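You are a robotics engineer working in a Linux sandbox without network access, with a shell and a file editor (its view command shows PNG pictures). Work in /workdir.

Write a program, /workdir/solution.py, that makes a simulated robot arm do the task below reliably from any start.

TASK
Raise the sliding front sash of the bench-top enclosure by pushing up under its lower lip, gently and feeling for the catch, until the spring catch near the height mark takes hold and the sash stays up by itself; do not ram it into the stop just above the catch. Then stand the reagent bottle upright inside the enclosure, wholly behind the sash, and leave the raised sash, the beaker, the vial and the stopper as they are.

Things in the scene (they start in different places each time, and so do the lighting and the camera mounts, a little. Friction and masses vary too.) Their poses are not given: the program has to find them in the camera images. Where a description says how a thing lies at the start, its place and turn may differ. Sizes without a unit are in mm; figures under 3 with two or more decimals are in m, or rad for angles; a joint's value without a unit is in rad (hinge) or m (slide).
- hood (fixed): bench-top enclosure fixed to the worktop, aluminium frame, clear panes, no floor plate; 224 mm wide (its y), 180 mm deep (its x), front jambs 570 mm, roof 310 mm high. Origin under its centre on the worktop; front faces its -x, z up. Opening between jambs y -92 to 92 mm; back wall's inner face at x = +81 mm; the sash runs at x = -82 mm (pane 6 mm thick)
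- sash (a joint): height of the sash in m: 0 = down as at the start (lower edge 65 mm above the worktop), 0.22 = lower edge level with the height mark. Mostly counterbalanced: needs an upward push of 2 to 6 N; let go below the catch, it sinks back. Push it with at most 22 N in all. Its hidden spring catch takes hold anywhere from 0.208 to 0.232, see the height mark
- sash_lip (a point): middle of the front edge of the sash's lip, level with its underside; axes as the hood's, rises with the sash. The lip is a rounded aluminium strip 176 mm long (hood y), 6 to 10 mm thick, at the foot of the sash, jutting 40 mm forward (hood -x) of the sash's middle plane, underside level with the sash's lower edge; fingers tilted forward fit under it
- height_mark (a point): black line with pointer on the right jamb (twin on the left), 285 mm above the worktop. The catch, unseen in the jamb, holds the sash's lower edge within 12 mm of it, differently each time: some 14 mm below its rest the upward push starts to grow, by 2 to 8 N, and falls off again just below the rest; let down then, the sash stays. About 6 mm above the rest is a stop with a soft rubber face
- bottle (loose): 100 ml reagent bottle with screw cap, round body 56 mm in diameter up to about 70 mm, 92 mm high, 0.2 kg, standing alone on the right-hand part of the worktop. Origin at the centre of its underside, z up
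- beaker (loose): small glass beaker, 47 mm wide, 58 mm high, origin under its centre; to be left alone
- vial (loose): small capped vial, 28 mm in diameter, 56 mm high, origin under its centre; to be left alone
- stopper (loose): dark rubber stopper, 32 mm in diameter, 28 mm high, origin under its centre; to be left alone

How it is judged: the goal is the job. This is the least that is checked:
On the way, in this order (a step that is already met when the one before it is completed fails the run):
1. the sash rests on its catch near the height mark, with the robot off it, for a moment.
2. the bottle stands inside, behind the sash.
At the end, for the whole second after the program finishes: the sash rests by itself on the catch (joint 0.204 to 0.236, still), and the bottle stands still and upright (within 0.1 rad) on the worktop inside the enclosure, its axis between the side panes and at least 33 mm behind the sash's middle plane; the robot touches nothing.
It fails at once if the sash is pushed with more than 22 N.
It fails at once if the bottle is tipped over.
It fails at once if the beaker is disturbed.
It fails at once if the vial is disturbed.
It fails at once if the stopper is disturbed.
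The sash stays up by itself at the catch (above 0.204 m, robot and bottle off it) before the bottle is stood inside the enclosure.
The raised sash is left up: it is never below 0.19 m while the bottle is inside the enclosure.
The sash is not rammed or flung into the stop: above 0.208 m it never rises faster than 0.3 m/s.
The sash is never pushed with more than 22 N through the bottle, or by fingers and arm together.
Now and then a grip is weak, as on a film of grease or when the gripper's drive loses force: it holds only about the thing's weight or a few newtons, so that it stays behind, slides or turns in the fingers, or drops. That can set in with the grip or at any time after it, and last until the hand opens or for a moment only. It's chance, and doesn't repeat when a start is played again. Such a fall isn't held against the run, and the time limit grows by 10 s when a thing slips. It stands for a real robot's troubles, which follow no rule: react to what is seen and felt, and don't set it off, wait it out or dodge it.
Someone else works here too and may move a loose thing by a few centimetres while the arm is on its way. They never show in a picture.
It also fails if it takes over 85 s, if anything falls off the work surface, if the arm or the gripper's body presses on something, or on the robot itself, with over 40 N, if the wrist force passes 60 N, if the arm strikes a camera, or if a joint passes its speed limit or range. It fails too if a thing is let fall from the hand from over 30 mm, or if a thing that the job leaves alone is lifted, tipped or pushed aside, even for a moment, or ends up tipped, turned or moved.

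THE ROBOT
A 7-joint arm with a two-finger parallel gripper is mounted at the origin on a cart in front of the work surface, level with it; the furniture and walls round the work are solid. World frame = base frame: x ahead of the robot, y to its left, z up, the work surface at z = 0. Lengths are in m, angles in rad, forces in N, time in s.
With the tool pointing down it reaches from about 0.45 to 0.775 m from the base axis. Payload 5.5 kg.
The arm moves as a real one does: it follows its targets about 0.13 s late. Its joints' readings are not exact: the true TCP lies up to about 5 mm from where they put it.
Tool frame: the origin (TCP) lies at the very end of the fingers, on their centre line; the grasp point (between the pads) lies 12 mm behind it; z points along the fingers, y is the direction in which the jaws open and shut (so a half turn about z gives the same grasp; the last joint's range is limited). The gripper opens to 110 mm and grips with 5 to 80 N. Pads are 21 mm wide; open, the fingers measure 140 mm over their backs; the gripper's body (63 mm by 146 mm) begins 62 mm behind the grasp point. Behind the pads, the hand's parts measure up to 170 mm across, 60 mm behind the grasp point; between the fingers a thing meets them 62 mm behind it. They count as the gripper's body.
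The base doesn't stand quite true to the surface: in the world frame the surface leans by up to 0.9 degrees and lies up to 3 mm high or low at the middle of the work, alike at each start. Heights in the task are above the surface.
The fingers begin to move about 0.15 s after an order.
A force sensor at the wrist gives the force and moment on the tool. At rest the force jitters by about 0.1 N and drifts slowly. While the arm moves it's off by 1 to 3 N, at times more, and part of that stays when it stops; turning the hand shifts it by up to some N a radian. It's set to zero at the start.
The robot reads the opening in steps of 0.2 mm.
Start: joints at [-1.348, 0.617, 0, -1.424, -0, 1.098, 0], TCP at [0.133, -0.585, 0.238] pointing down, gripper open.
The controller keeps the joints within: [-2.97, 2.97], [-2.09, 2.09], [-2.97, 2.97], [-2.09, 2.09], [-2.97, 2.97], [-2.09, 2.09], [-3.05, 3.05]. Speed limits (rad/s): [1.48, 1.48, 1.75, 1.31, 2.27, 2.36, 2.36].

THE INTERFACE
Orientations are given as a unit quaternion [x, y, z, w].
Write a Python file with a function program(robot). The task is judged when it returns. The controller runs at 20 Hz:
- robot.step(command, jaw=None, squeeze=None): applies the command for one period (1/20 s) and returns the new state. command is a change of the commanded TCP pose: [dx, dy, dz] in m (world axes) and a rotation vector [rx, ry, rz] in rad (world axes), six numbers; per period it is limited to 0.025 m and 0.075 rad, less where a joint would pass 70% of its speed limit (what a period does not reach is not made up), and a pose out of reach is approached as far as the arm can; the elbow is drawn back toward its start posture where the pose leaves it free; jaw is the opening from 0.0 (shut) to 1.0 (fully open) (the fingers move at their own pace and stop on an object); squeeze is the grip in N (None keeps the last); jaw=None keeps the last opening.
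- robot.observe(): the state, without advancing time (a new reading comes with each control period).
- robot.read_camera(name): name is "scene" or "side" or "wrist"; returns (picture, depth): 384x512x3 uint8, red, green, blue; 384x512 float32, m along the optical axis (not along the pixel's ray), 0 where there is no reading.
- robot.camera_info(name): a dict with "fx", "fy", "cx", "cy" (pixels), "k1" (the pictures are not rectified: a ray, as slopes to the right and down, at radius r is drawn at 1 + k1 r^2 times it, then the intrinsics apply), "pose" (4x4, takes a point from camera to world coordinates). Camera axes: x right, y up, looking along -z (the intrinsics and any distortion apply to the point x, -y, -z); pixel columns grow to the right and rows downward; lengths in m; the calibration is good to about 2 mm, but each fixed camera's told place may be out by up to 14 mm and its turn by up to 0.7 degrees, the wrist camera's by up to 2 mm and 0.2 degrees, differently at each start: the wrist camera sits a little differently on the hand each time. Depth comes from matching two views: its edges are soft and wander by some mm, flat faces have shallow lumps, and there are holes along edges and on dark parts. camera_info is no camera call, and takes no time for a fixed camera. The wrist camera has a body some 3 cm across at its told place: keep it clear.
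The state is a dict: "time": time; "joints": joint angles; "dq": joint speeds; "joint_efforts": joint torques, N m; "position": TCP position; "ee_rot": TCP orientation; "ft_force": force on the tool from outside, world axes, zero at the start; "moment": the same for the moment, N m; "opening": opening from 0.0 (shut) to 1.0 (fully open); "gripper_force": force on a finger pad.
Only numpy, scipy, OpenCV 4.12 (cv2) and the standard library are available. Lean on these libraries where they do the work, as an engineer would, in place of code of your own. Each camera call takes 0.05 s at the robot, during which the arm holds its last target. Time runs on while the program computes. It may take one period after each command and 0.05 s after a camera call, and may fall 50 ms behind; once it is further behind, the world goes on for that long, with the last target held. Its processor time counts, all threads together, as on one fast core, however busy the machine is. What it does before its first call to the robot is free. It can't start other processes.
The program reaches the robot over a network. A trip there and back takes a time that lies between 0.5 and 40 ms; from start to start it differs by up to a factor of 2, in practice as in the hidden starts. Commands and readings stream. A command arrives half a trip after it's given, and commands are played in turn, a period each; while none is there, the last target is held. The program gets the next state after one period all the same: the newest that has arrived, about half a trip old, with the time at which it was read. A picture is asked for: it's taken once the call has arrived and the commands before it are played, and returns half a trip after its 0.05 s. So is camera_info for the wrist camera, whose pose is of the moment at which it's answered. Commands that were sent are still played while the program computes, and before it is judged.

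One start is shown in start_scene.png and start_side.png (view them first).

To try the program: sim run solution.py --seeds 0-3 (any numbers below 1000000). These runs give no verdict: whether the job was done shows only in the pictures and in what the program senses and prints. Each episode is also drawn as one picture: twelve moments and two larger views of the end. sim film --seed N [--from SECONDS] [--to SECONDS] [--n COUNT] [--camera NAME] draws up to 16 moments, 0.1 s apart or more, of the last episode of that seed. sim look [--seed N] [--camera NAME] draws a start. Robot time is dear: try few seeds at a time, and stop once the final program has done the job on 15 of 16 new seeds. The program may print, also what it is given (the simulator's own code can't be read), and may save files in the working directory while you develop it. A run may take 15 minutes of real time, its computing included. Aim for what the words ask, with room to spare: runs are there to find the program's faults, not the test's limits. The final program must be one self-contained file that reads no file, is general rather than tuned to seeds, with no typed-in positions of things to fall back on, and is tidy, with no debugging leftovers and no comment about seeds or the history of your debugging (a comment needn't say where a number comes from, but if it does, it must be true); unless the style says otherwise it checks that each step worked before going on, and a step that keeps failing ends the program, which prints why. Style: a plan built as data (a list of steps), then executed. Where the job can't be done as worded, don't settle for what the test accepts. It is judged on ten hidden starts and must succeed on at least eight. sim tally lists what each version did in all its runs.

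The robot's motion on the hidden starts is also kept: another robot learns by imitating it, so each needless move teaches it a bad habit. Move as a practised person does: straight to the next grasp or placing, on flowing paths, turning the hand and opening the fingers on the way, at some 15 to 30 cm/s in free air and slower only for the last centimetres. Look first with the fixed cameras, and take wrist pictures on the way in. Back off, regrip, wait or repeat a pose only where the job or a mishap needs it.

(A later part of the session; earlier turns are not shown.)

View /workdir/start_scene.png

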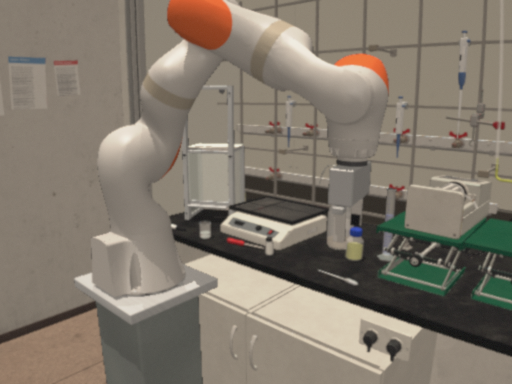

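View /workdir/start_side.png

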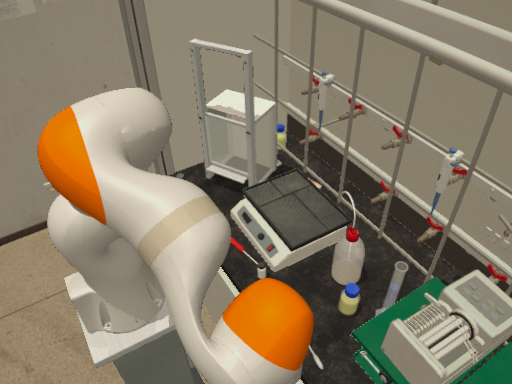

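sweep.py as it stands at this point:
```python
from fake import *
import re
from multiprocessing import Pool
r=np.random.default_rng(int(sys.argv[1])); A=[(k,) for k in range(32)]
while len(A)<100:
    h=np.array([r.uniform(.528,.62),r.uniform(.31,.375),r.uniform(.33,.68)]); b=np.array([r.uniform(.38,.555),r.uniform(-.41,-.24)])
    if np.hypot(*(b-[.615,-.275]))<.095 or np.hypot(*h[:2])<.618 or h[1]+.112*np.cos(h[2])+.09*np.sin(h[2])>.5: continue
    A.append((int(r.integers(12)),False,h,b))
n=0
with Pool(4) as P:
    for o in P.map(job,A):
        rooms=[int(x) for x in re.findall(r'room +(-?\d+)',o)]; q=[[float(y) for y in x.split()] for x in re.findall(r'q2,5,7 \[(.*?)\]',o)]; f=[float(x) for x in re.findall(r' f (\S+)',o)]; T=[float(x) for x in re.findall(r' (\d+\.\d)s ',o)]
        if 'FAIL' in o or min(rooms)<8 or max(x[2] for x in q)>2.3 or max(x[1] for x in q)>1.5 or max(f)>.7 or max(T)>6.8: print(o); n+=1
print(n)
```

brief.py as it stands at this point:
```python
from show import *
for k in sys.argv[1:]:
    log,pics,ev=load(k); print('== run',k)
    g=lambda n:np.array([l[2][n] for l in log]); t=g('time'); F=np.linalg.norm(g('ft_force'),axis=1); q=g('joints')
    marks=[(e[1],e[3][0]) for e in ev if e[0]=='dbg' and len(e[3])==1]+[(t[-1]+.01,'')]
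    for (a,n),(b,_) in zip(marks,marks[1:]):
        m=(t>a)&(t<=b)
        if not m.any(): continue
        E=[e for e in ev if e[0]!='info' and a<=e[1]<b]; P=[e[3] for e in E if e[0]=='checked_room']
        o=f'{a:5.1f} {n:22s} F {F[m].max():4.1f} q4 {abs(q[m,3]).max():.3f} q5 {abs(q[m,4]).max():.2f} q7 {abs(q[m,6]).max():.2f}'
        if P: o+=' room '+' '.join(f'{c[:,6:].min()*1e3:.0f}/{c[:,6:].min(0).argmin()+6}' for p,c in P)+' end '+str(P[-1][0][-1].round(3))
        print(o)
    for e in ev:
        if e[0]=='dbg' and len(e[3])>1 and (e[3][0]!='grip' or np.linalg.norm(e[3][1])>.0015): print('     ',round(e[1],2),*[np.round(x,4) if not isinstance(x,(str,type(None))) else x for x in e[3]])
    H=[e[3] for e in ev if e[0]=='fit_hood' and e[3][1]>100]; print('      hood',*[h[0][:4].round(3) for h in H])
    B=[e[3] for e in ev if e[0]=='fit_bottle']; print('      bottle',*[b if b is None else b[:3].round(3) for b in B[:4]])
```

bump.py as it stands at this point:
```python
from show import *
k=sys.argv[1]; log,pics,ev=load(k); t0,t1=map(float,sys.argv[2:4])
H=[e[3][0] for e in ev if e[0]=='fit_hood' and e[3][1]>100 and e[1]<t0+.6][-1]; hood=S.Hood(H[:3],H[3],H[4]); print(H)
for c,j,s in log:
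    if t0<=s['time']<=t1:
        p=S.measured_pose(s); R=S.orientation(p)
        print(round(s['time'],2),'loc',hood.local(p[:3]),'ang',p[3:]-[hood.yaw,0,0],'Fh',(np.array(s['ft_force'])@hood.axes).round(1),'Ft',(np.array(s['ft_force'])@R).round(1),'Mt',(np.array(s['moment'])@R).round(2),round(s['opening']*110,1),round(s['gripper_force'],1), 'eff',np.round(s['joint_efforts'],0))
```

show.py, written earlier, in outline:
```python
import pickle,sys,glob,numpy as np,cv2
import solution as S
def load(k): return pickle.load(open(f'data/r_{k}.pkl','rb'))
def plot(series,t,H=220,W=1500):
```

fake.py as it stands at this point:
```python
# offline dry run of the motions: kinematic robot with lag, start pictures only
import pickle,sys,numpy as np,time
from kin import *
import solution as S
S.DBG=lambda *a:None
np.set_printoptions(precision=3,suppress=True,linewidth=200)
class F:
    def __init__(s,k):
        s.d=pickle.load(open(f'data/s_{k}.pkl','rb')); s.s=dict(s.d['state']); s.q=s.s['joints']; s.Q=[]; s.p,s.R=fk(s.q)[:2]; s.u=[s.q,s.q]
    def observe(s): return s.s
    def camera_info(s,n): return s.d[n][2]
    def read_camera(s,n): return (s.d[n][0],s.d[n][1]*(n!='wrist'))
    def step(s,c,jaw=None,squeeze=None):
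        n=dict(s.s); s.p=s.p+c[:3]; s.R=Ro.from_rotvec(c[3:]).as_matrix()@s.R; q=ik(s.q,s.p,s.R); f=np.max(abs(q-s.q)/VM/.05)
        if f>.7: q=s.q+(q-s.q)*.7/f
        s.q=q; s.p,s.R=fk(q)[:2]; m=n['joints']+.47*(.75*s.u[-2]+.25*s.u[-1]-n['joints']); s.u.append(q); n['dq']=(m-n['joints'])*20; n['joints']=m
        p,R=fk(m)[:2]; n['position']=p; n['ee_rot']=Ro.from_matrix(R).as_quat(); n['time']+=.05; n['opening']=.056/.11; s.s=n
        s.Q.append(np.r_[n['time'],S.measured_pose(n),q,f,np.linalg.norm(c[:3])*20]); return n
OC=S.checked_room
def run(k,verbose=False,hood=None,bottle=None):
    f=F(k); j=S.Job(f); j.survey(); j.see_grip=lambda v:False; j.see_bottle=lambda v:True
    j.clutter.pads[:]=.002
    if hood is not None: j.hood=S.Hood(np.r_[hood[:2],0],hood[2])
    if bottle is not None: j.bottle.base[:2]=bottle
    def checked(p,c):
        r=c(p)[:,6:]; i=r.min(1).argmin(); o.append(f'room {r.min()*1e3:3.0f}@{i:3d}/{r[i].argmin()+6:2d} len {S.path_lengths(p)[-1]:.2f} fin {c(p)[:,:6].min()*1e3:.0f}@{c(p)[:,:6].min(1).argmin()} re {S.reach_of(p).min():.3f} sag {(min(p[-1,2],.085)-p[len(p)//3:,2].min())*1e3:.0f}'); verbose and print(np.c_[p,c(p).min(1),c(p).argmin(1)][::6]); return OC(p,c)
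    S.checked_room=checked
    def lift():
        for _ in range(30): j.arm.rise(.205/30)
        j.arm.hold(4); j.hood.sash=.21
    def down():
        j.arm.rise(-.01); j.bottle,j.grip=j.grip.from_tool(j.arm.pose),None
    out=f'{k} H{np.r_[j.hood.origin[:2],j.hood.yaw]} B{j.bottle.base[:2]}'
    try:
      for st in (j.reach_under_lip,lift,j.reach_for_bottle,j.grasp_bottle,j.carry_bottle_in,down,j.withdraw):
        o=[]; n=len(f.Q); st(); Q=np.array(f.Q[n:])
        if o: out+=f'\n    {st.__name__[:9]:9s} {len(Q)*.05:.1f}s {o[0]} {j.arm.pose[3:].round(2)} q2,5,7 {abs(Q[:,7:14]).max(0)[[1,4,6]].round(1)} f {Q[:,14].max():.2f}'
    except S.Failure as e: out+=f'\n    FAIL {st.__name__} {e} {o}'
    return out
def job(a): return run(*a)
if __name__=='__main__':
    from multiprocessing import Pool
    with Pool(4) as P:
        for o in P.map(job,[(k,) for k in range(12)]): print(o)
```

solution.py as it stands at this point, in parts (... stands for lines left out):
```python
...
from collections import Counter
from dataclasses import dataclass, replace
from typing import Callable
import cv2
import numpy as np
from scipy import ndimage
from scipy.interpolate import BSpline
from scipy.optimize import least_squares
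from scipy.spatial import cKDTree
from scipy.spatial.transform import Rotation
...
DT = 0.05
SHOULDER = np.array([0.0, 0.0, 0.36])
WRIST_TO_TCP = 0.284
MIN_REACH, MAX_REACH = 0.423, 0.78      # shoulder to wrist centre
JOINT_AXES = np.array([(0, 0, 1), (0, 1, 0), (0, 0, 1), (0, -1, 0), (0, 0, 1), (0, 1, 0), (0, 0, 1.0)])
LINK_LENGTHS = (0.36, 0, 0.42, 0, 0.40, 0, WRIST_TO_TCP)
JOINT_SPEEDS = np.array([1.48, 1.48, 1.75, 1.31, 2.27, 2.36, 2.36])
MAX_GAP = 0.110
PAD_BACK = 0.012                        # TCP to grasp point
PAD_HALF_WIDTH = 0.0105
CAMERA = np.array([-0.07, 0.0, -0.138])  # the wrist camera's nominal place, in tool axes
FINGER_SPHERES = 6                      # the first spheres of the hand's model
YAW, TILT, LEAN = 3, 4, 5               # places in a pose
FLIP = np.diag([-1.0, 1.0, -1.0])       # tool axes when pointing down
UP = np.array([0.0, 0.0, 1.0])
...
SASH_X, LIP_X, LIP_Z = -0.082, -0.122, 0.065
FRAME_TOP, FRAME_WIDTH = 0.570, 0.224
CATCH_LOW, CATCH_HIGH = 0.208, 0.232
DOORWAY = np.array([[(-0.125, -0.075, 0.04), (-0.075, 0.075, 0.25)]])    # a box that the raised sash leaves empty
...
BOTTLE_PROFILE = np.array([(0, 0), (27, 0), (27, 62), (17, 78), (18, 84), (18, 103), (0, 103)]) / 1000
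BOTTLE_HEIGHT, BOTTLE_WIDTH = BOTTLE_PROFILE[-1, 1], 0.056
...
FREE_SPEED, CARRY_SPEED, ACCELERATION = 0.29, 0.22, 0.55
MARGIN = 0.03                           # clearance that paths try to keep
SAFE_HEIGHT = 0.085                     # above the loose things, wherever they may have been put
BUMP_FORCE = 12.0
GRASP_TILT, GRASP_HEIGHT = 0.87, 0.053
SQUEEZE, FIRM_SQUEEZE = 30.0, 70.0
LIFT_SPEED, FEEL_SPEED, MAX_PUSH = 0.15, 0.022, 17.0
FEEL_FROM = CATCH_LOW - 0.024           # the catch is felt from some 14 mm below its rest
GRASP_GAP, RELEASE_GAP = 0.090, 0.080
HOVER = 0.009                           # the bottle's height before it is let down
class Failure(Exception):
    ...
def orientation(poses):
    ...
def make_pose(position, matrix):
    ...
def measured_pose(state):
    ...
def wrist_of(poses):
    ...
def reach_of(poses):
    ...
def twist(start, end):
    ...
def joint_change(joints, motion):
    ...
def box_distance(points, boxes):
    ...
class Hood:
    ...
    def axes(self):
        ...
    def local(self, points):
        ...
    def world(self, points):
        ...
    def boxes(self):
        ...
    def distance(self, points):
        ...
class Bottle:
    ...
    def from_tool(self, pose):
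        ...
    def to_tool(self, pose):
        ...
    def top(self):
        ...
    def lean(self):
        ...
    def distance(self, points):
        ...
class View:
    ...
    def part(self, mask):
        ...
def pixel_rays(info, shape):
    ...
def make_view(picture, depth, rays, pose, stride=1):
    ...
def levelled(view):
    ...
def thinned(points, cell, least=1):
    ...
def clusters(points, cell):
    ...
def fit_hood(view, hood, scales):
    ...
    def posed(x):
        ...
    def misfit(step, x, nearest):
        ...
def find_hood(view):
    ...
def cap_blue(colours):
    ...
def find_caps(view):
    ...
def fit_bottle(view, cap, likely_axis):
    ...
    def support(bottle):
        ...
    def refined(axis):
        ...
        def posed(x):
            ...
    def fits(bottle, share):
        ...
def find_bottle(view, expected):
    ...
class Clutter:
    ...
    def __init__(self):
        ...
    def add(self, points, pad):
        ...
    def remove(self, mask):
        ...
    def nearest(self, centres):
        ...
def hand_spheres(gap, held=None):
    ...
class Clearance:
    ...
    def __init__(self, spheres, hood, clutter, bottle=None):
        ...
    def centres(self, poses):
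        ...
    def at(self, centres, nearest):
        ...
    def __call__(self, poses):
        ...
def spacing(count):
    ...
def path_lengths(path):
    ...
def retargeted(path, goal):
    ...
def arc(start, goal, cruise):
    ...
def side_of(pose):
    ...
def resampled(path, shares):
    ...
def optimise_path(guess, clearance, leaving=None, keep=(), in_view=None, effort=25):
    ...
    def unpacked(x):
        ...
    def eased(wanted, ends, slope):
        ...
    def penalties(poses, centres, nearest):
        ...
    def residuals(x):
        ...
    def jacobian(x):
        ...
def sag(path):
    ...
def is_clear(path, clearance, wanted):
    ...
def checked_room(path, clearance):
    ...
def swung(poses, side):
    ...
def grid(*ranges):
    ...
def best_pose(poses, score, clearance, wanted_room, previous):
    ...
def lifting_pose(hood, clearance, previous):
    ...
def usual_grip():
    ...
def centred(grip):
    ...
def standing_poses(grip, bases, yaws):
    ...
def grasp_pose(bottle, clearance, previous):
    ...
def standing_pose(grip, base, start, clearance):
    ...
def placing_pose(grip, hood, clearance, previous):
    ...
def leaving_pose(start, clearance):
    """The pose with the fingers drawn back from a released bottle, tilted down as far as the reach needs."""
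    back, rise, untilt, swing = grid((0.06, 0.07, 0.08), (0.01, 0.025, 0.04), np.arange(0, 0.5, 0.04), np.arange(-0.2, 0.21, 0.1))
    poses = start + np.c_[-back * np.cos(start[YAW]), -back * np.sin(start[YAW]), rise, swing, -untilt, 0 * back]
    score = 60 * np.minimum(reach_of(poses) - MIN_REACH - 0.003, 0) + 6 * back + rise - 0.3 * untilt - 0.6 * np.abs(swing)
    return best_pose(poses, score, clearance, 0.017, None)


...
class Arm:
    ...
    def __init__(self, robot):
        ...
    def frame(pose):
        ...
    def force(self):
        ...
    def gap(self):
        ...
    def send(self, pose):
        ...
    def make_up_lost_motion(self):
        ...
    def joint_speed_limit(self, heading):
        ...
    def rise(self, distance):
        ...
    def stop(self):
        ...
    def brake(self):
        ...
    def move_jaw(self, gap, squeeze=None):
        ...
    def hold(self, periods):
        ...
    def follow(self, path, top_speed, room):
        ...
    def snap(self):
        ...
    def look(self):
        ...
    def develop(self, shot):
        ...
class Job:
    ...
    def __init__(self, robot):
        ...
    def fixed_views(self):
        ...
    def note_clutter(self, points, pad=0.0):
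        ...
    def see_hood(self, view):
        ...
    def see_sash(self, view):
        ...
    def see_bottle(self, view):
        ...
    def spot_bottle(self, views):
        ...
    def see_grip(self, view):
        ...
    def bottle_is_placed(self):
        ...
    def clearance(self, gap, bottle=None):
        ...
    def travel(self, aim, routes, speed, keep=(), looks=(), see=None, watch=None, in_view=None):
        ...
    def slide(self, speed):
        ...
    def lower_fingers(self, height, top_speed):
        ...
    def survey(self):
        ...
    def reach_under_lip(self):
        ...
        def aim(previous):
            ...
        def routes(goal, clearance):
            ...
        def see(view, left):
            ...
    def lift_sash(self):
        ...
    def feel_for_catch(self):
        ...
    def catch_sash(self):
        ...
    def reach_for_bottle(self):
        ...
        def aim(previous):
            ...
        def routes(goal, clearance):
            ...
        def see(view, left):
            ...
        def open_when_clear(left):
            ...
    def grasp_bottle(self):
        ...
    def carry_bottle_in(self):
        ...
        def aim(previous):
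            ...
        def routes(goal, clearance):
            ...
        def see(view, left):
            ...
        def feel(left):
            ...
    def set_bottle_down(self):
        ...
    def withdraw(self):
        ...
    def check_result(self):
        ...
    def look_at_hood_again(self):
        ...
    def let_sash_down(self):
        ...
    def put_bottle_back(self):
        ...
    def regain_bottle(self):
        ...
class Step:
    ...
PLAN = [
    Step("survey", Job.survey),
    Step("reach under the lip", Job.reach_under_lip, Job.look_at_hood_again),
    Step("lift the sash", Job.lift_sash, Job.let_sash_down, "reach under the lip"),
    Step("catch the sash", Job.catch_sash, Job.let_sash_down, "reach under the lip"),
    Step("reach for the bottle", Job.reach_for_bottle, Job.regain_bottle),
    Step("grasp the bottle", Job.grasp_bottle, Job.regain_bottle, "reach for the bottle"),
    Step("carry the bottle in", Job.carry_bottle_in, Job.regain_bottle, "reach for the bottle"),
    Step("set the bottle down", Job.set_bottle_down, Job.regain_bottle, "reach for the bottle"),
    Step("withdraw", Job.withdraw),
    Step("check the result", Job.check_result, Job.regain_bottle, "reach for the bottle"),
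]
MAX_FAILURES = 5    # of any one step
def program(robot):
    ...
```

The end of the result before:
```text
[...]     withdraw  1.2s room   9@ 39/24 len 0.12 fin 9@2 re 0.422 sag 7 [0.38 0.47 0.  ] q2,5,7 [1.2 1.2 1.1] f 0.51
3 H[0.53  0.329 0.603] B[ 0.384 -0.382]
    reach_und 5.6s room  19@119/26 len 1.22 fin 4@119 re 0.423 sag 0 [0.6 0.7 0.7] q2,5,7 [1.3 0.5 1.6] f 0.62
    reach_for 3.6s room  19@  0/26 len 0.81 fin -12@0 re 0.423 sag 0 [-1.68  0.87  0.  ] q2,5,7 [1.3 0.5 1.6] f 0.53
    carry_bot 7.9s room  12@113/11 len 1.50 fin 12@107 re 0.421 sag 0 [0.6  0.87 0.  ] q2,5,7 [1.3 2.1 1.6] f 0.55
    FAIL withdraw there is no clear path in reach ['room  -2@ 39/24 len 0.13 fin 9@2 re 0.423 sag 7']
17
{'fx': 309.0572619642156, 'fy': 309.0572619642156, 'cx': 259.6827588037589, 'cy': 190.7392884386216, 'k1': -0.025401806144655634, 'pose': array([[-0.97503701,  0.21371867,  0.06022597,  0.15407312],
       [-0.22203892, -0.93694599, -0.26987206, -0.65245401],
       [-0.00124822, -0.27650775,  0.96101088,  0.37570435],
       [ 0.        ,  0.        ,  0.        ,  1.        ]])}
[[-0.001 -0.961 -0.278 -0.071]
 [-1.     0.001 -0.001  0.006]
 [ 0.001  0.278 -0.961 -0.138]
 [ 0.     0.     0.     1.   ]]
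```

```bash
cd /workdir && python3 - <<'E'
s=open('base.py').read()
a=s.index('    back, rise, untilt, swing'); b=s.index('    return best_pose(poses, score, clearance, 0.017, None)')
s=s[:a]+'''    back, rise, untilt = grid(np.arange(0.01, 0.081, 0.01), (0.01, 0.025, 0.04), np.arange(0, 0.45, 0.03))
    poses = start + np.c_[-back * np.cos(start[YAW]), -back * np.sin(start[YAW]), rise, 0 * back, -untilt, 0 * back]
    score = 60 * np.minimum(reach_of(poses) - MIN_REACH - 0.002, 0) + 5 * back + rise - 0.3 * untilt
'''+s[b:]
s=s.replace("    return best_pose(poses, score, clearance, 0.017, None)","    return best_pose(poses, score, lambda poses: clearance(poses)[:, FINGER_SPHERES:], 0.017, None)")
open('base.py','w').write(s)
s=open('fake.py').read()
s=s.replace("sag {(min(p[-1,2],.085)-p[len(p)//3:,2].min())*1e3:.0f}","d {np.linalg.norm(p[-1,:2]-p[0,:2])*1e3:.0f}")
open('fake.py','w').write(s)
E
cat base.py job.py > solution.py; export OMP_NUM_THREADS=1; python3 fake.py | grep -E "H\[|withd|FAIL"; python3 sweep.py 1 | grep -E "H\[|withd|FAIL"
```

```text
0 H[0.591 0.33  0.351] B[ 0.43  -0.289]
    withdraw  0.9s room  17@  8/12 len 0.08 fin 10@2 re 0.426 d 80 [0.35 0.66 0.  ] q2,5,7 [1.2 0.6 1.2] f 0.53
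1 H[0.615 0.331 0.383] B[ 0.469 -0.266]
    withdraw  0.9s room  17@ 18/11 len 0.09 fin 10@2 re 0.426 d 80 [0.38 0.75 0.  ] q2,5,7 [1.1 0.6 0.8] f 0.37
2 H[0.577 0.323 0.537] B[ 0.521 -0.361]
    withdraw  1.0s room  17@ 20/ 8 len 0.10 fin 10@2 re 0.430 d 80 [0.54 0.54 0.  ] q2,5,7 [1.1 0.8 0.9] f 0.51
3 H[0.6   0.358 0.676] B[ 0.506 -0.325]
    withdraw  0.9s room  17@ 10/11 len 0.09 fin 10@2 re 0.428 d 80 [0.68 0.75 0.  ] q2,5,7 [1.  0.6 0.7] f 0.35
4 H[0.603 0.34  0.379] B[ 0.451 -0.314]
    withdraw  0.9s room  17@  4/11 len 0.09 fin 10@2 re 0.427 d 80 [0.38 0.72 0.  ] q2,5,7 [1.2 0.4 1. ] f 0.43
5 H[0.607 0.358 0.452] B[ 0.422 -0.275]
    withdraw  0.9s room  17@  1/14 len 0.09 fin 10@1 re 0.426 d 80 [0.45 0.78 0.  ] q2,5,7 [1.2 0.4 1.1] f 0.37
6 H[0.554 0.324 0.461] B[ 0.461 -0.387]
    withdraw  0.9s room  17@ 39/24 len 0.07 fin 10@2 re 0.425 d 50 [0.46 0.63 0.  ] q2,5,7 [1.2 0.6 1.1] f 0.46
7 H[0.596 0.374 0.428] B[ 0.506 -0.325]
    withdraw  0.9s room  17@  0/17 len 0.09 fin 10@1 re 0.427 d 80 [0.43 0.78 0.  ] q2,5,7 [1.1 0.6 0.8] f 0.36
8 H[0.586 0.352 0.613] B[ 0.418 -0.311]
    withdraw  0.9s room  17@ 39/26 len 0.09 fin 10@2 re 0.426 d 80 [0.61 0.66 0.  ] q2,5,7 [1.1 0.8 0.9] f 0.48
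9 H[0.61  0.343 0.621] B[ 0.394 -0.263]
    withdraw  0.9s room  17@  4/11 len 0.09 fin 10@2 re 0.428 d 80 [0.62 0.75 0.  ] q2,5,7 [1.2 0.7 1. ] f 0.40
10 H[0.587 0.35  0.399] B[ 0.401 -0.299]
    withdraw  0.9s room  17@ 39/26 len 0.09 fin 10@2 re 0.430 d 80 [0.4  0.66 0.  ] q2,5,7 [1.2 0.6 1.2] f 0.54
11 H[0.532 0.338 0.355] B[ 0.526 -0.364]
    withdraw  0.6s room  17@  3/12 len 0.04 fin 10@6 re 0.428 d 20 [0.36 0.75 0.  ] q2,5,7 [0.9 0.4 0.1] f 0.28
11 H[0.532 0.338 0.355] B[ 0.526 -0.364]
    withdraw  0.6s room  17@  3/12 len 0.04 fin 10@6 re 0.428 d 20 [0.36 0.75 0.  ] q2,5,7 [0.9 0.4 0.1] f 0.28
14 H[0.562 0.374 0.419] B[ 0.429 -0.25 ]
    withdraw  0.9s room  17@ 11/11 len 0.08 fin 10@2 re 0.425 d 80 [0.42 0.66 0.  ] q2,5,7 [1.2 0.9 1. ] f 0.44
6 H[0.567 0.317 0.552] B[ 0.447 -0.287]
    withdraw  1.1s room  17@ 13/ 8 len 0.11 fin 10@2 re 0.426 d 80 [0.55 0.51 0.  ] q2,5,7 [1.2 1.  1.1] f 0.54
6 H[0.53  0.342 0.67 ] B[ 0.43  -0.283]
    withdraw  0.5s room  17@ 35/12 len 0.02 fin 10@12 re 0.424 d 10 [0.67 0.81 0.  ] q2,5,7 [0.9 0.1 0.2] f 0.19
6 H[0.541 0.357 0.427] B[ 0.403 -0.402]
    withdraw  1.1s room  17@  4/12 len 0.11 fin 10@2 re 0.429 d 80 [0.43 0.51 0.  ] q2,5,7 [1.2 0.7 1.2] f 0.61
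0 H[0.536 0.324 0.475] B[ 0.461 -0.26 ]
    withdraw  0.5s room  17@ 39/25 len 0.02 fin 10@12 re 0.424 d 10 [0.48 0.81 0.  ] q2,5,7 [1.1 0.5 0.8] f 0.29
6 H[0.557 0.311 0.619] B[ 0.391 -0.394]
    withdraw  1.1s room  12@ 39/24 len 0.12 fin 10@2 re 0.424 d 80 [0.62 0.48 0.  ] q2,5,7 [1.1 1.  1. ] f 0.46
3 H[0.578 0.324 0.603] B[ 0.429 -0.255]
    FAIL reach_for_bottle there is no clear path in reach ['room  -2@115/17 len 0.73 fin 5@0 re 0.423 d 507']
6 H[0.567 0.318 0.668] B[ 0.501 -0.268]
    withdraw  1.1s room  17@  4/12 len 0.11 fin 10@2 re 0.431 d 80 [0.67 0.51 0.  ] q2,5,7 [1.2 0.6 1.1] f 0.58
6 H[0.543 0.328 0.477] B[ 0.463 -0.274]
    withdraw  0.6s room  17@ 34/ 8 len 0.04 fin 10@6 re 0.426 d 20 [0.48 0.75 0.  ] q2,5,7 [1.2 0.6 1. ] f 0.38
3 H[0.53  0.329 0.603] B[ 0.384 -0.382]
    withdraw  0.5s room  12@ 39/25 len 0.02 fin 10@12 re 0.426 d 10 [0.6  0.81 0.  ] q2,5,7 [0.9 0.  0.2] f 0.19
```

```bash
cd /workdir && sed -i 's/clearance(poses)\[:, FINGER_SPHERES:\], 0.017, None)/clearance(poses)[:, FINGER_SPHERES:], 0.013, None)/' base.py && cat base.py job.py > solution.py && sim run dev.py --seeds 6 && sim run dev.py --seeds 11 && sim run dev.py --seeds 21-22; python3 brief.py 20 21 22 23
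```

```text
seed 6: ran (26.17 s, 0.82 s of it while the program computed)
  peaks (forces smoothed over 0.04 s; joint_speed as a share of its limit): {'wrist_N': 16.68, 'joint_speed': 0.57}
  printed:
    Done: the sash is on its catch and the bottle stands inside.
    saved 20
seed 6 drawn, picture: /workdir/pics/film_55_6.png
1 run
seed 11: ran (25.92 s, 0.72 s of it while the program computed)
  peaks (forces smoothed over 0.04 s; joint_speed as a share of its limit): {'wrist_N': 13.64, 'joint_speed': 0.63}
  printed:
    Done: the sash is on its catch and the bottle stands inside.
    saved 21
seed 11 drawn, picture: /workdir/pics/film_56_11.png
1 run
seed 21: ran (26.11 s, 0.44 s of it while the program computed)
  peaks (forces smoothed over 0.04 s; joint_speed as a share of its limit): {'wrist_N': 13.92, 'joint_speed': 0.64}
  printed:
    Done: the sash is on its catch and the bottle stands inside.
    saved 22
seed 22: ran (32.57 s, 0.46 s of it while the program computed)
  peaks (forces smoothed over 0.04 s; joint_speed as a share of its limit): {'wrist_N': 13.44, 'joint_speed': 0.61}
  printed:
    withdraw: the hand bumped into something
    check the result: the bottle is not seen standing inside
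    check the result: the bottle is not seen standing inside
    check the result: the bottle is not seen standing inside
    check the result: the bottle is not seen standing inside
    check the result: the bottle is not seen standing inside
    Giving up: 'check the result' keeps failing.
    saved 23
seed 21 drawn, picture: /workdir/pics/film_58_21.png
seed 22 drawn, picture: /workdir/pics/film_58_22.png
2 run
== run 20
  0.0 reach under the lip    F  5.1 q4 2.059 q5 0.58 q7 1.71 room 21/7 20/26 20/7 end [0.42  0.315 0.034 0.486 0.724 0.56 ]
  6.3 lift the sash          F 11.2 q4 2.047 q5 0.68 q7 1.68
  8.1 catch the sash         F 13.9 q4 2.042 q5 0.78 q7 1.40
 10.7 reach for the bottle   F  5.0 q4 2.059 q5 0.78 q7 1.83 room 20/21 20/21 20/21 20/21 end [ 0.459 -0.398  0.042 -1.603  0.87   0.   ]
 14.6 grasp the bottle       F  2.0 q4 1.780 q5 0.31 q7 1.83
 15.0 carry the bottle in    F  5.4 q4 2.060 q5 0.64 q7 2.12 room 12/8 12/8 15/8 end [0.539 0.318 0.06  0.486 0.87  0.   ]
 21.0 set the bottle down    F 17.7 q4 2.051 q5 0.46 q7 1.40
 22.2 withdraw               F  2.6 q4 2.060 q5 0.71 q7 1.18 room 7/25 end [ 0.468  0.281  0.06   0.486  0.45  -0.   ]
 24.7 check the result       F  2.1 q4 2.053 q5 0.71 q7 0.83
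      8.12 touch 0.0107
      10.32 catch 0.2103 0.2253 7.6343 4.6507
      10.72 sash 0.2246 0.0137
      15.48 grip [ 0.0002  0.0007 -0.0017] [-0.0159  0.0135  0.0195]
      18.12 grip [ 0.0002  0.0007 -0.0016] [-0.018   0.0139  0.0221]
      19.59 grip [ 0.0003  0.0008 -0.0019] [-0.0136  0.0185  0.0167]
      20.46 grip [ 0.0001  0.0007 -0.0016] [-0.0191  0.0074  0.0233]
      21.91 down -0.0101 [-1.2491 -0.4279 12.5346]
      24.73 final [-0.0187 -0.0001  0.0006]
      hood [0.555 0.324 0.003 0.467] [0.544 0.323 0.    0.463] [0.543 0.324 0.002 0.486] [0.545 0.323 0.004 0.483] [0.545 0.321 0.005 0.486]
      bottle [ 0.459 -0.382 -0.003] [ 0.456 -0.386 -0.005] [ 0.458 -0.387 -0.004] [ 0.458 -0.386 -0.004]
== run 21
  0.0 reach under the lip    F  4.0 q4 2.060 q5 0.70 q7 1.82 room 23/26 23/26 19/26 end [0.407 0.345 0.03  0.369 0.64  0.28 ]
  6.4 lift the sash          F  9.5 q4 2.054 q5 0.71 q7 1.69
  8.3 catch the sash         F 12.5 q4 2.035 q5 0.73 q7 1.32
 10.2 reach for the bottle   F  3.7 q4 2.059 q5 0.98 q7 2.30 room 20/21 20/21 20/21 20/21 end [ 0.53  -0.363  0.038  0.337  0.87   0.   ]
 14.9 grasp the bottle       F  2.0 q4 1.638 q5 0.97 q7 2.30
 15.2 carry the bottle in    F  5.6 q4 2.059 q5 1.82 q7 2.29 room 14/8 15/8 16/8 end [0.528 0.332 0.058 0.362 0.87  0.   ]
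 22.1 set the bottle down    F 16.2 q4 2.038 q5 0.43 q7 0.19
 23.5 withdraw               F  1.6 q4 2.056 q5 0.33 q7 0.03 room 9/24 end [ 0.462  0.308  0.057  0.362  0.51  -0.   ]
 24.5 check the result       F  0.7 q4 2.053 q5 0.31 q7 0.03
      8.32 touch 0.0136
      9.82 catch 0.1962 0.2118 7.4691 3.7184
      10.22 sash 0.2107 0.0133
      15.81 grip [-0.0011 -0.0011 -0.0018] [ 0.0218 -0.0214 -0.0246]
      19.38 grip [-0.0011 -0.0013 -0.0018] [ 0.0203 -0.0252 -0.0228]
      20.8 grip [-0.0013 -0.0011 -0.0015] [ 0.0171 -0.0202 -0.0194]
      21.51 grip [-0.0012 -0.0014 -0.0015] [ 0.015  -0.0257 -0.0169]
      23.16 down -0.0114 [-2.3853 -0.9567  9.3757]
      24.56 final [-0.0178 -0.002   0.    ]
      hood [0.534 0.338 0.004 0.357] [ 0.531  0.337 -0.     0.355] [ 0.531  0.339 -0.     0.369] [0.535 0.336 0.002 0.363] [0.534 0.335 0.004 0.362]
      bottle [ 0.525 -0.356 -0.004] [ 0.526 -0.368 -0.003] [ 0.523 -0.365 -0.005] [ 0.523 -0.364 -0.007]
== run 22
  0.0 reach under the lip    F  4.7 q4 2.060 q5 0.77 q7 1.91 room 20/25 22/7 22/7 end [0.415 0.337 0.036 0.383 0.724 0.42 ]
  6.3 lift the sash          F 11.4 q4 2.026 q5 0.79 q7 1.87
  8.2 catch the sash         F 12.6 q4 2.016 q5 0.83 q7 1.50
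 10.4 reach for the bottle   F  4.1 q4 2.059 q5 0.84 q7 1.98 room 20/21 20/21 20/21 20/21 end [ 0.515 -0.373  0.042  0.263  0.87   0.   ]
 15.5 grasp the bottle       F  2.2 q4 1.694 q5 0.54 q7 1.98
 15.8 carry the bottle in    F  5.2 q4 2.060 q5 1.84 q7 1.98 room 14/8 14/8 15/8 end [0.534 0.328 0.061 0.383 0.87  0.   ]
 22.4 set the bottle down    F 15.4 q4 2.039 q5 0.35 q7 0.12
 23.6 withdraw               F  2.3 q4 2.056 q5 0.28 q7 0.04 room 11/24 end [0.469 0.302 0.061 0.383 0.51  0.   ]
 24.7 check the result       F  0.4 q4 2.052 q5 0.25 q7 0.04
      8.19 touch 0.0106
      9.99 catch 0.2026 0.2176 8.0671 3.8226
      10.39 sash 0.2185 0.0149
      23.33 down -0.0102 [-3.1147 -1.2929  5.298 ]
      24.73 final [-0.0174 -0.0009 -0.0005]
      hood [0.529 0.322 0.002 0.375] [0.539 0.33  0.003 0.373] [0.538 0.333 0.003 0.383] [0.541 0.33  0.006 0.378] [0.54  0.33  0.007 0.383]
      bottle [ 0.507 -0.369 -0.001] [ 0.507 -0.372 -0.001] [ 0.505 -0.373 -0.003] [ 0.504 -0.373 -0.003]
== run 23
  0.0 reach under the lip    F  3.9 q4 2.059 q5 0.80 q7 1.86 room 21/7 21/7 21/7 end [0.42  0.308 0.033 0.582 0.724 0.7  ]
  6.0 lift the sash          F 10.1 q4 2.042 q5 0.85 q7 1.86
  7.9 catch the sash         F 13.2 q4 2.040 q5 0.92 q7 1.51
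 10.7 reach for the bottle   F  5.0 q4 2.059 q5 0.93 q7 2.06 room 19/19 17/19 20/23 19/23 end [ 0.436 -0.305  0.04  -1.794  0.87   0.   ]
 14.6 grasp the bottle       F  3.8 q4 1.796 q5 0.35 q7 2.08
 15.0 carry the bottle in    F  4.4 q4 2.061 q5 1.06 q7 2.54 room 10/8 10/8 15/8 end [0.537 0.323 0.059 0.584 0.87  0.   ]
 21.0 set the bottle down    F 12.1 q4 2.050 q5 0.49 q7 1.40
 22.4 withdraw               F 14.0 q4 2.062 q5 1.22 q7 1.39 room 7/25 end [ 0.47   0.279  0.057  0.584  0.45  -0.   ]
 23.8 withdraw               F  2.1 q4 2.064 q5 2.13 q7 2.22 room 12/24 end [ 0.417  0.244  0.094  0.581  0.206 -0.003]
 25.1 check the result       F  0.3 q4 2.051 q5 2.14 q7 2.23
 25.2 check the result*      F  0.6 q4 2.051 q5 2.14 q7 2.24
 25.8 withdraw               F  3.8 q4 2.053 q5 2.42 q7 2.45 room 17/24 end [ 0.35   0.2    0.134  0.581 -0.064 -0.003]
 26.9 check the result       F  0.5 q4 2.052 q5 2.42 q7 2.45
 27.0 check the result*      F  0.7 q4 2.052 q5 2.42 q7 2.45
 27.1 withdraw               F  2.1 q4 2.052 q5 2.62 q7 2.55 room 21/26 end [ 0.283  0.156  0.174  0.581 -0.364 -0.003]
 28.2 check the result       F  1.3 q4 2.035 q5 2.63 q7 2.55
 28.4 check the result*      F  0.5 q4 2.034 q5 2.63 q7 2.55
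 28.4 withdraw               F  2.4 q4 2.052 q5 2.78 q7 2.58 room 43/25 end [ 0.216  0.112  0.214  0.581 -0.664 -0.003]
 29.5 check the result       F  0.5 q4 2.053 q5 2.79 q7 2.58
 29.7 check the result*      F  0.4 q4 2.053 q5 2.79 q7 2.58
 29.7 withdraw               F  1.9 q4 2.053 q5 2.92 q7 2.58 room 29/25 end [ 0.157  0.074  0.254  0.581 -1.114 -0.003]
 31.1 check the result       F  1.0 q4 2.046 q5 2.92 q7 2.51
      7.9 touch 0.0131
      10.3 catch 0.2126 0.2278 7.8403 5.0391
      10.7 sash 0.2291 0.0151
      15.38 grip [-0.0004 -0.0021 -0.0027] [-0.017  -0.0403  0.022 ]
      17.51 grip [-0.0003 -0.0023 -0.0027] [-0.0167 -0.0472  0.0221]
      19.18 grip [-0.0002 -0.0021 -0.0028] [-0.0165 -0.0405  0.0214]
      20.45 grip [-0.0002 -0.002  -0.0029] [-0.0142 -0.0449  0.0188]
      22.1 down -0.0114 [-1.367  -0.4956  3.525 ]
      23.7 FAIL the hand bumped into something
      25.1 FAIL the bottle is not seen standing inside
      26.93 FAIL the bottle is not seen standing inside
      28.25 FAIL the bottle is not seen standing inside
      29.57 FAIL the bottle is not seen standing inside
      31.14 FAIL the bottle is not seen standing inside
      hood [0.536 0.322 0.002 0.572] [0.542 0.328 0.    0.565] [0.542 0.329 0.001 0.582] [0.543 0.327 0.003 0.577] [0.543 0.327 0.005 0.584]
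      bottle [ 0.441 -0.291 -0.003] [ 0.441 -0.294 -0.004] [ 0.442 -0.294 -0.004] [ 0.442 -0.295 -0.005]
```

```bash
cd /workdir && python3 bump.py 23 22.9 24.0; sim film --seed 22 --from 23.0 --to 24.0 --n 6 --camera side
```

```text
[0.5427 0.3268 0.0047 0.5843 0.2291]
22.9 loc [-0.0317 -0.0002  0.0448] ang [-0.0039  0.7396 -0.0018] Fh [-0.5  0.9  1. ] Ft [-0.3  0.9 -1.1] Mt [-0.01  1.   -0.03] 80.0 0.0 eff [ -1. -55. -18.   6.  -2.  -0.   1.]
22.95 loc [-0.0374 -0.0001  0.0455] ang [-0.0046  0.7091 -0.0027] Fh [ 0.6 -1.4  1.4] Ft [-1.4 -1.4 -0.7] Mt [-0.    0.94 -0.02] 80.0 0.0 eff [  1. -49. -18.   7.  -1.  -1.   1.]
23.0 loc [-0.0435  0.0001  0.0461] ang [-0.0049  0.6774 -0.0034] Fh [ 0.9 -0.9  1.2] Ft [-1.4 -0.9 -0.4] Mt [-0.    0.9  -0.03] 80.0 0.0 eff [ -9. -54. -12.   7.   0.  -0.   0.]
23.05 loc [-0.0495  0.0002  0.0467] ang [-0.005   0.6459 -0.0038] Fh [ 0.2 -0.8 -0.1] Ft [-0.1 -0.8  0.2] Mt [ 0.01  0.87 -0.05] 80.0 0.0 eff [ -3. -49. -14.   8.   0.  -1.   1.]
23.1 loc [-0.0554  0.0003  0.0474] ang [-0.005   0.6153 -0.0041] Fh [ 1.5 -0.5 -0.2] Ft [-1.1 -0.5  1. ] Mt [ 0.01  0.85 -0.04] 80.0 0.0 eff [  5. -42. -17.   9.  -1.  -1.   1.]
23.15 loc [-0.0609  0.0004  0.0482] ang [-0.0048  0.5866 -0.0044] Fh [ 0.1 -0.2 -0.6] Ft [ 0.3 -0.2  0.5] Mt [-0.    0.82 -0.03] 80.0 0.0 eff [ -1. -45. -13.   9.   1.  -1.   1.]
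23.2 loc [-0.0661  0.0005  0.0489] ang [-0.0043  0.5596 -0.0044] Fh [-0.1  1.   0. ] Ft [ 0.1  1.  -0.1] Mt [-0.06  0.75 -0.01] 80.0 0.0 eff [ -8. -51.  -8.  14.   2.  -0.  -0.]
23.25 loc [-0.0717 -0.0001  0.049 ] ang [-0.005   0.5339 -0.0036] Fh [-5.7 -4.8 -1.5] Ft [ 5.6 -4.8 -1.6] Mt [ 0.33  1.21 -0.01] 80.0 0.0 eff [  6. -50.  -9.  24.   2.  -2.   0.]
23.3 loc [-0.0756  0.0001  0.0497] ang [-0.0042  0.513  -0.0034] Fh [-4.9  0.5 -0. ] Ft [ 4.3  0.5 -2.4] Mt [-0.16  1.09 -0.03] 80.0 0.0 eff [ 12. -42. -16.  17.   2.  -1.   0.]
23.35 loc [-0.0785  0.0002  0.0506] ang [-0.0032  0.4959 -0.003 ] Fh [13.3  2.3  3.8] Ft [-13.5   2.3   3. ] Mt [-0.18 -0.18 -0.05] 80.0 0.0 eff [ 10. -41. -16.  11.   3.  -1.  -0.]
23.4 loc [-0.0814  0.0001  0.0512] ang [-0.0027  0.4814 -0.0024] Fh [ 4.8 -1.5  1.5] Ft [-4.9 -1.5  0.9] Mt [ 0.11  0.43 -0.01] 80.0 0.0 eff [ 16. -37. -17.  16.  13.  -2.  -3.]
23.45 loc [-0.0824  0.0001  0.0516] ang [-0.0016  0.4754 -0.002 ] Fh [ 2.1 -0.3  0.3] Ft [-2.  -0.3  0.7] Mt [-0.    0.57 -0.03] 80.0 0.0 eff [ 11. -34. -16.  13.  21.  -2.  -4.]
23.5 loc [-0.0817  0.0003  0.0517] ang [-0.0016  0.4787 -0.0024] Fh [-0.9 -0.7  0.1] Ft [ 0.7 -0.7 -0.5] Mt [ 0.05  0.73 -0.02] 80.0 0.0 eff [ -4. -50.  -8.  10.   6.  -0.  -2.]
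23.55 loc [-0.0806  0.0004  0.0514] ang [-0.0019  0.4841 -0.0027] Fh [-0.1 -0.2  0.5] Ft [-0.2 -0.2 -0.4] Mt [ 0.01  0.68 -0.01] 80.0 0.0 eff [ -4. -53.  -9.  11.   3.  -0.  -1.]
23.6 loc [-0.0795  0.0004  0.0511] ang [-0.0021  0.4901 -0.0028] Fh [0.2 0.2 0.4] Ft [-0.4  0.2 -0.2] Mt [-0.    0.69 -0.02] 80.0 0.0 eff [  2. -50. -12.  11.   1.  -1.  -0.]
23.65 loc [-0.0783  0.0004  0.0509] ang [-0.0023  0.4966 -0.0031] Fh [-0.1  0.4  0.4] Ft [-0.   0.4 -0.4] Mt [ 0.02  0.7  -0.01] 80.0 0.0 eff [  9. -47. -15.  11.  -0.  -1.   1.]
23.7 loc [-0.0771  0.0004  0.0507] ang [-0.0026  0.5031 -0.0032] Fh [ 0.1 -0.3  0.2] Ft [-0.2 -0.3 -0.1] Mt [ 0.    0.69 -0.03] 80.0 0.0 eff [  6. -48. -14.  11.  -0.  -1.   0.]
23.75 loc [-0.0758  0.0004  0.0506] ang [-0.0028  0.5096 -0.0033] Fh [ 0.5 -0.8 -0.3] Ft [-0.3 -0.8  0.5] Mt [ 0.    0.71 -0.04] 80.0 0.0 eff [ -4. -51.  -8.  11.  -1.  -0.   0.]
23.8 loc [-0.0748  0.0004  0.0504] ang [-0.0028  0.515  -0.0032] Fh [ 0.7 -0.3 -0.4] Ft [-0.4 -0.3  0.7] Mt [-0.03  0.67 -0.05] 80.0 0.0 eff [ -9. -58.  -6.  11.  -3.   0.   1.]
23.85 loc [-0.0744  0.0003  0.0503] ang [-0.0027  0.5177 -0.0028] Fh [ 1.  -0.2 -0.2] Ft [-0.8 -0.2  0.6] Mt [ 0.01  0.71 -0.03] 80.0 0.0 eff [ -1. -56.  -9.  11.  -5.  -0.   1.]
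23.9 loc [-0.0746  0.0003  0.0506] ang [-0.0027  0.5175 -0.0027] Fh [ 1.1 -0.7  0.2] Ft [-1.1 -0.7  0.3] Mt [ 0.01  0.69 -0.02] 80.0 0.0 eff [-10. -63.  -6.  10.  -6.   0.   1.]
23.95 loc [-0.0758  0.0004  0.0511] ang [-0.0029  0.5133 -0.0029] Fh [ 1.5 -1.5 -0.4] Ft [-1.1 -1.5  1.1] Mt [ 0.02  0.69 -0.03] 80.0 0.0 eff [-17. -67.  -2.  10.  -8.   1.   2.]
24.0 loc [-0.0782  0.0004  0.0521] ang [-0.0034  0.5039 -0.0034] Fh [-1.4 -1.   0.6] Ft [ 1.  -1.  -1.2] Mt [-0.04  0.74 -0.04] 80.0 0.0 eff [ -9. -62.  -6.  12. -10.   0.   2.]
picture: /workdir/pics/part_1_22.png
```

View /workdir/pics/part_1_22.png

```bash
cd /workdir && python3 -c "
from show import *
log,_,_=load(23)
for c,j,s in log:
    if 22.8<s['time']<23.9: print(round(s['time'],2),np.round(s['joints'],3),np.round(s['dq'],2))"
```

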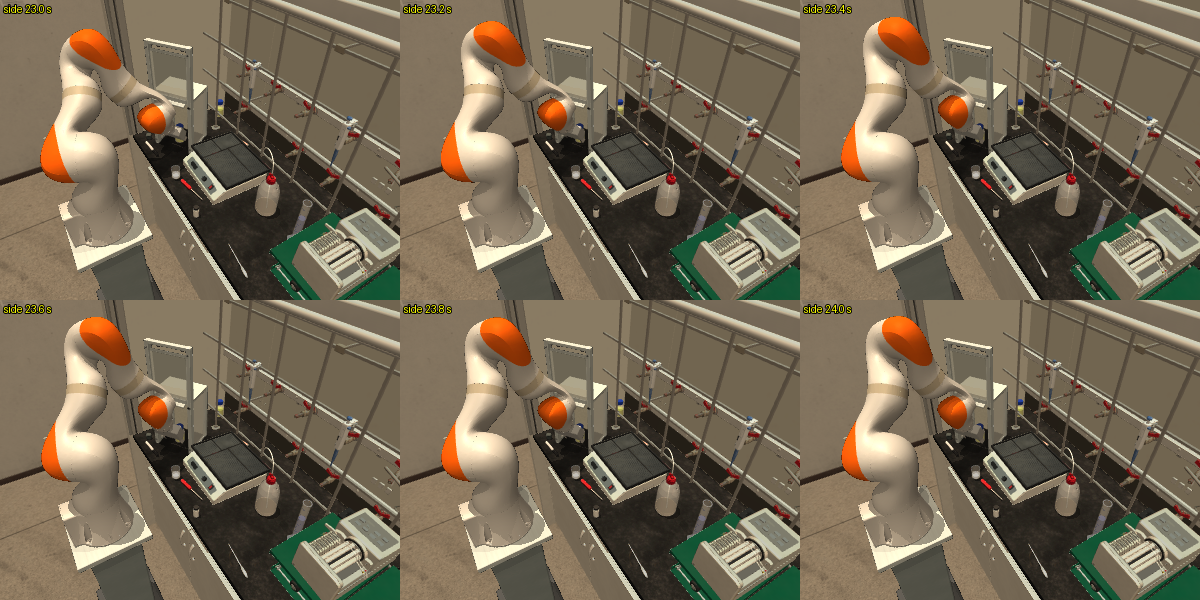

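```text
22.85 [ 1.232  1.123 -0.861 -2.055 -0.601 -0.786  1.123] [-0.33 -0.68  0.39 -0.06 -0.82  0.67 -0.03]
22.9 [ 1.214  1.088 -0.839 -2.058 -0.645 -0.75   1.124] [-0.38 -0.73  0.44 -0.05 -0.94  0.76  0.05]
22.95 [ 1.196  1.053 -0.818 -2.06  -0.695 -0.712  1.131] [-0.34 -0.68  0.39 -0.04 -1.07  0.76  0.26]
23.0 [ 1.178  1.019 -0.798 -2.061 -0.751 -0.673  1.146] [-0.38 -0.69  0.46 -0.02 -1.12  0.8   0.32]
23.05 [ 1.157  0.984 -0.772 -2.062 -0.807 -0.632  1.163] [-0.45 -0.69  0.54 -0.01 -1.14  0.84  0.35]
23.1 [ 1.135  0.951 -0.746 -2.062 -0.866 -0.591  1.184] [-0.42 -0.62  0.5   0.01 -1.2   0.78  0.5 ]
23.15 [ 1.115  0.922 -0.722 -2.061 -0.927 -0.554  1.213] [-0.38 -0.54  0.45  0.02 -1.23  0.7   0.64]
23.2 [ 1.095  0.896 -0.698 -2.06  -0.988 -0.519  1.246] [-0.44 -0.51  0.53  0.   -1.19  0.71  0.63]
23.25 [ 1.071  0.871 -0.669 -2.06  -1.046 -0.484  1.276] [-0.49 -0.49  0.61  0.06 -1.13  0.69  0.59]
23.3 [ 1.048  0.848 -0.641 -2.058 -1.101 -0.452  1.307] [-0.42 -0.41  0.53  0.06 -1.07  0.61  0.64]
23.35 [ 1.029  0.83  -0.618 -2.056 -1.153 -0.427  1.34 ] [-0.33 -0.31  0.4   0.01 -0.99  0.42  0.66]
23.4 [ 1.015  0.817 -0.601 -2.054 -1.199 -0.408  1.372] [-0.23 -0.22  0.28  0.02 -0.81  0.29  0.57]
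23.45 [ 1.008  0.81  -0.591 -2.054 -1.221 -0.398  1.386] [-0.07 -0.04  0.09  0.02 -0.01  0.06 -0.04]
23.5 [ 1.005  0.81  -0.588 -2.054 -1.21  -0.397  1.374] [-0.06  0.01  0.08 -0.01  0.37  0.01 -0.36]
23.55 [ 1.001  0.81  -0.582 -2.054 -1.188 -0.396  1.353] [-0.1   0.    0.13 -0.01  0.47  0.03 -0.48]
23.6 [ 0.995  0.81  -0.574 -2.055 -1.164 -0.394  1.327] [-0.12 -0.01  0.16 -0.01  0.5   0.04 -0.53]
23.65 [ 0.991  0.811 -0.569 -2.056 -1.139 -0.394  1.302] [-0.04  0.03  0.06 -0.01  0.48 -0.03 -0.46]
23.7 [ 0.991  0.813 -0.569 -2.056 -1.116 -0.397  1.281] [ 0.03  0.07 -0.03 -0.01  0.44 -0.09 -0.38]
23.75 [ 0.993  0.817 -0.572 -2.057 -1.094 -0.403  1.264] [ 0.07  0.08 -0.08 -0.01  0.41 -0.12 -0.33]
23.8 [ 0.994  0.82  -0.572 -2.057 -1.076 -0.407  1.247] [-0.03  0.02  0.04 -0.01  0.31 -0.02 -0.31]
23.85 [ 0.992  0.819 -0.569 -2.058 -1.064 -0.406  1.235] [-0.07 -0.03  0.08 -0.01  0.14  0.04 -0.17]
```

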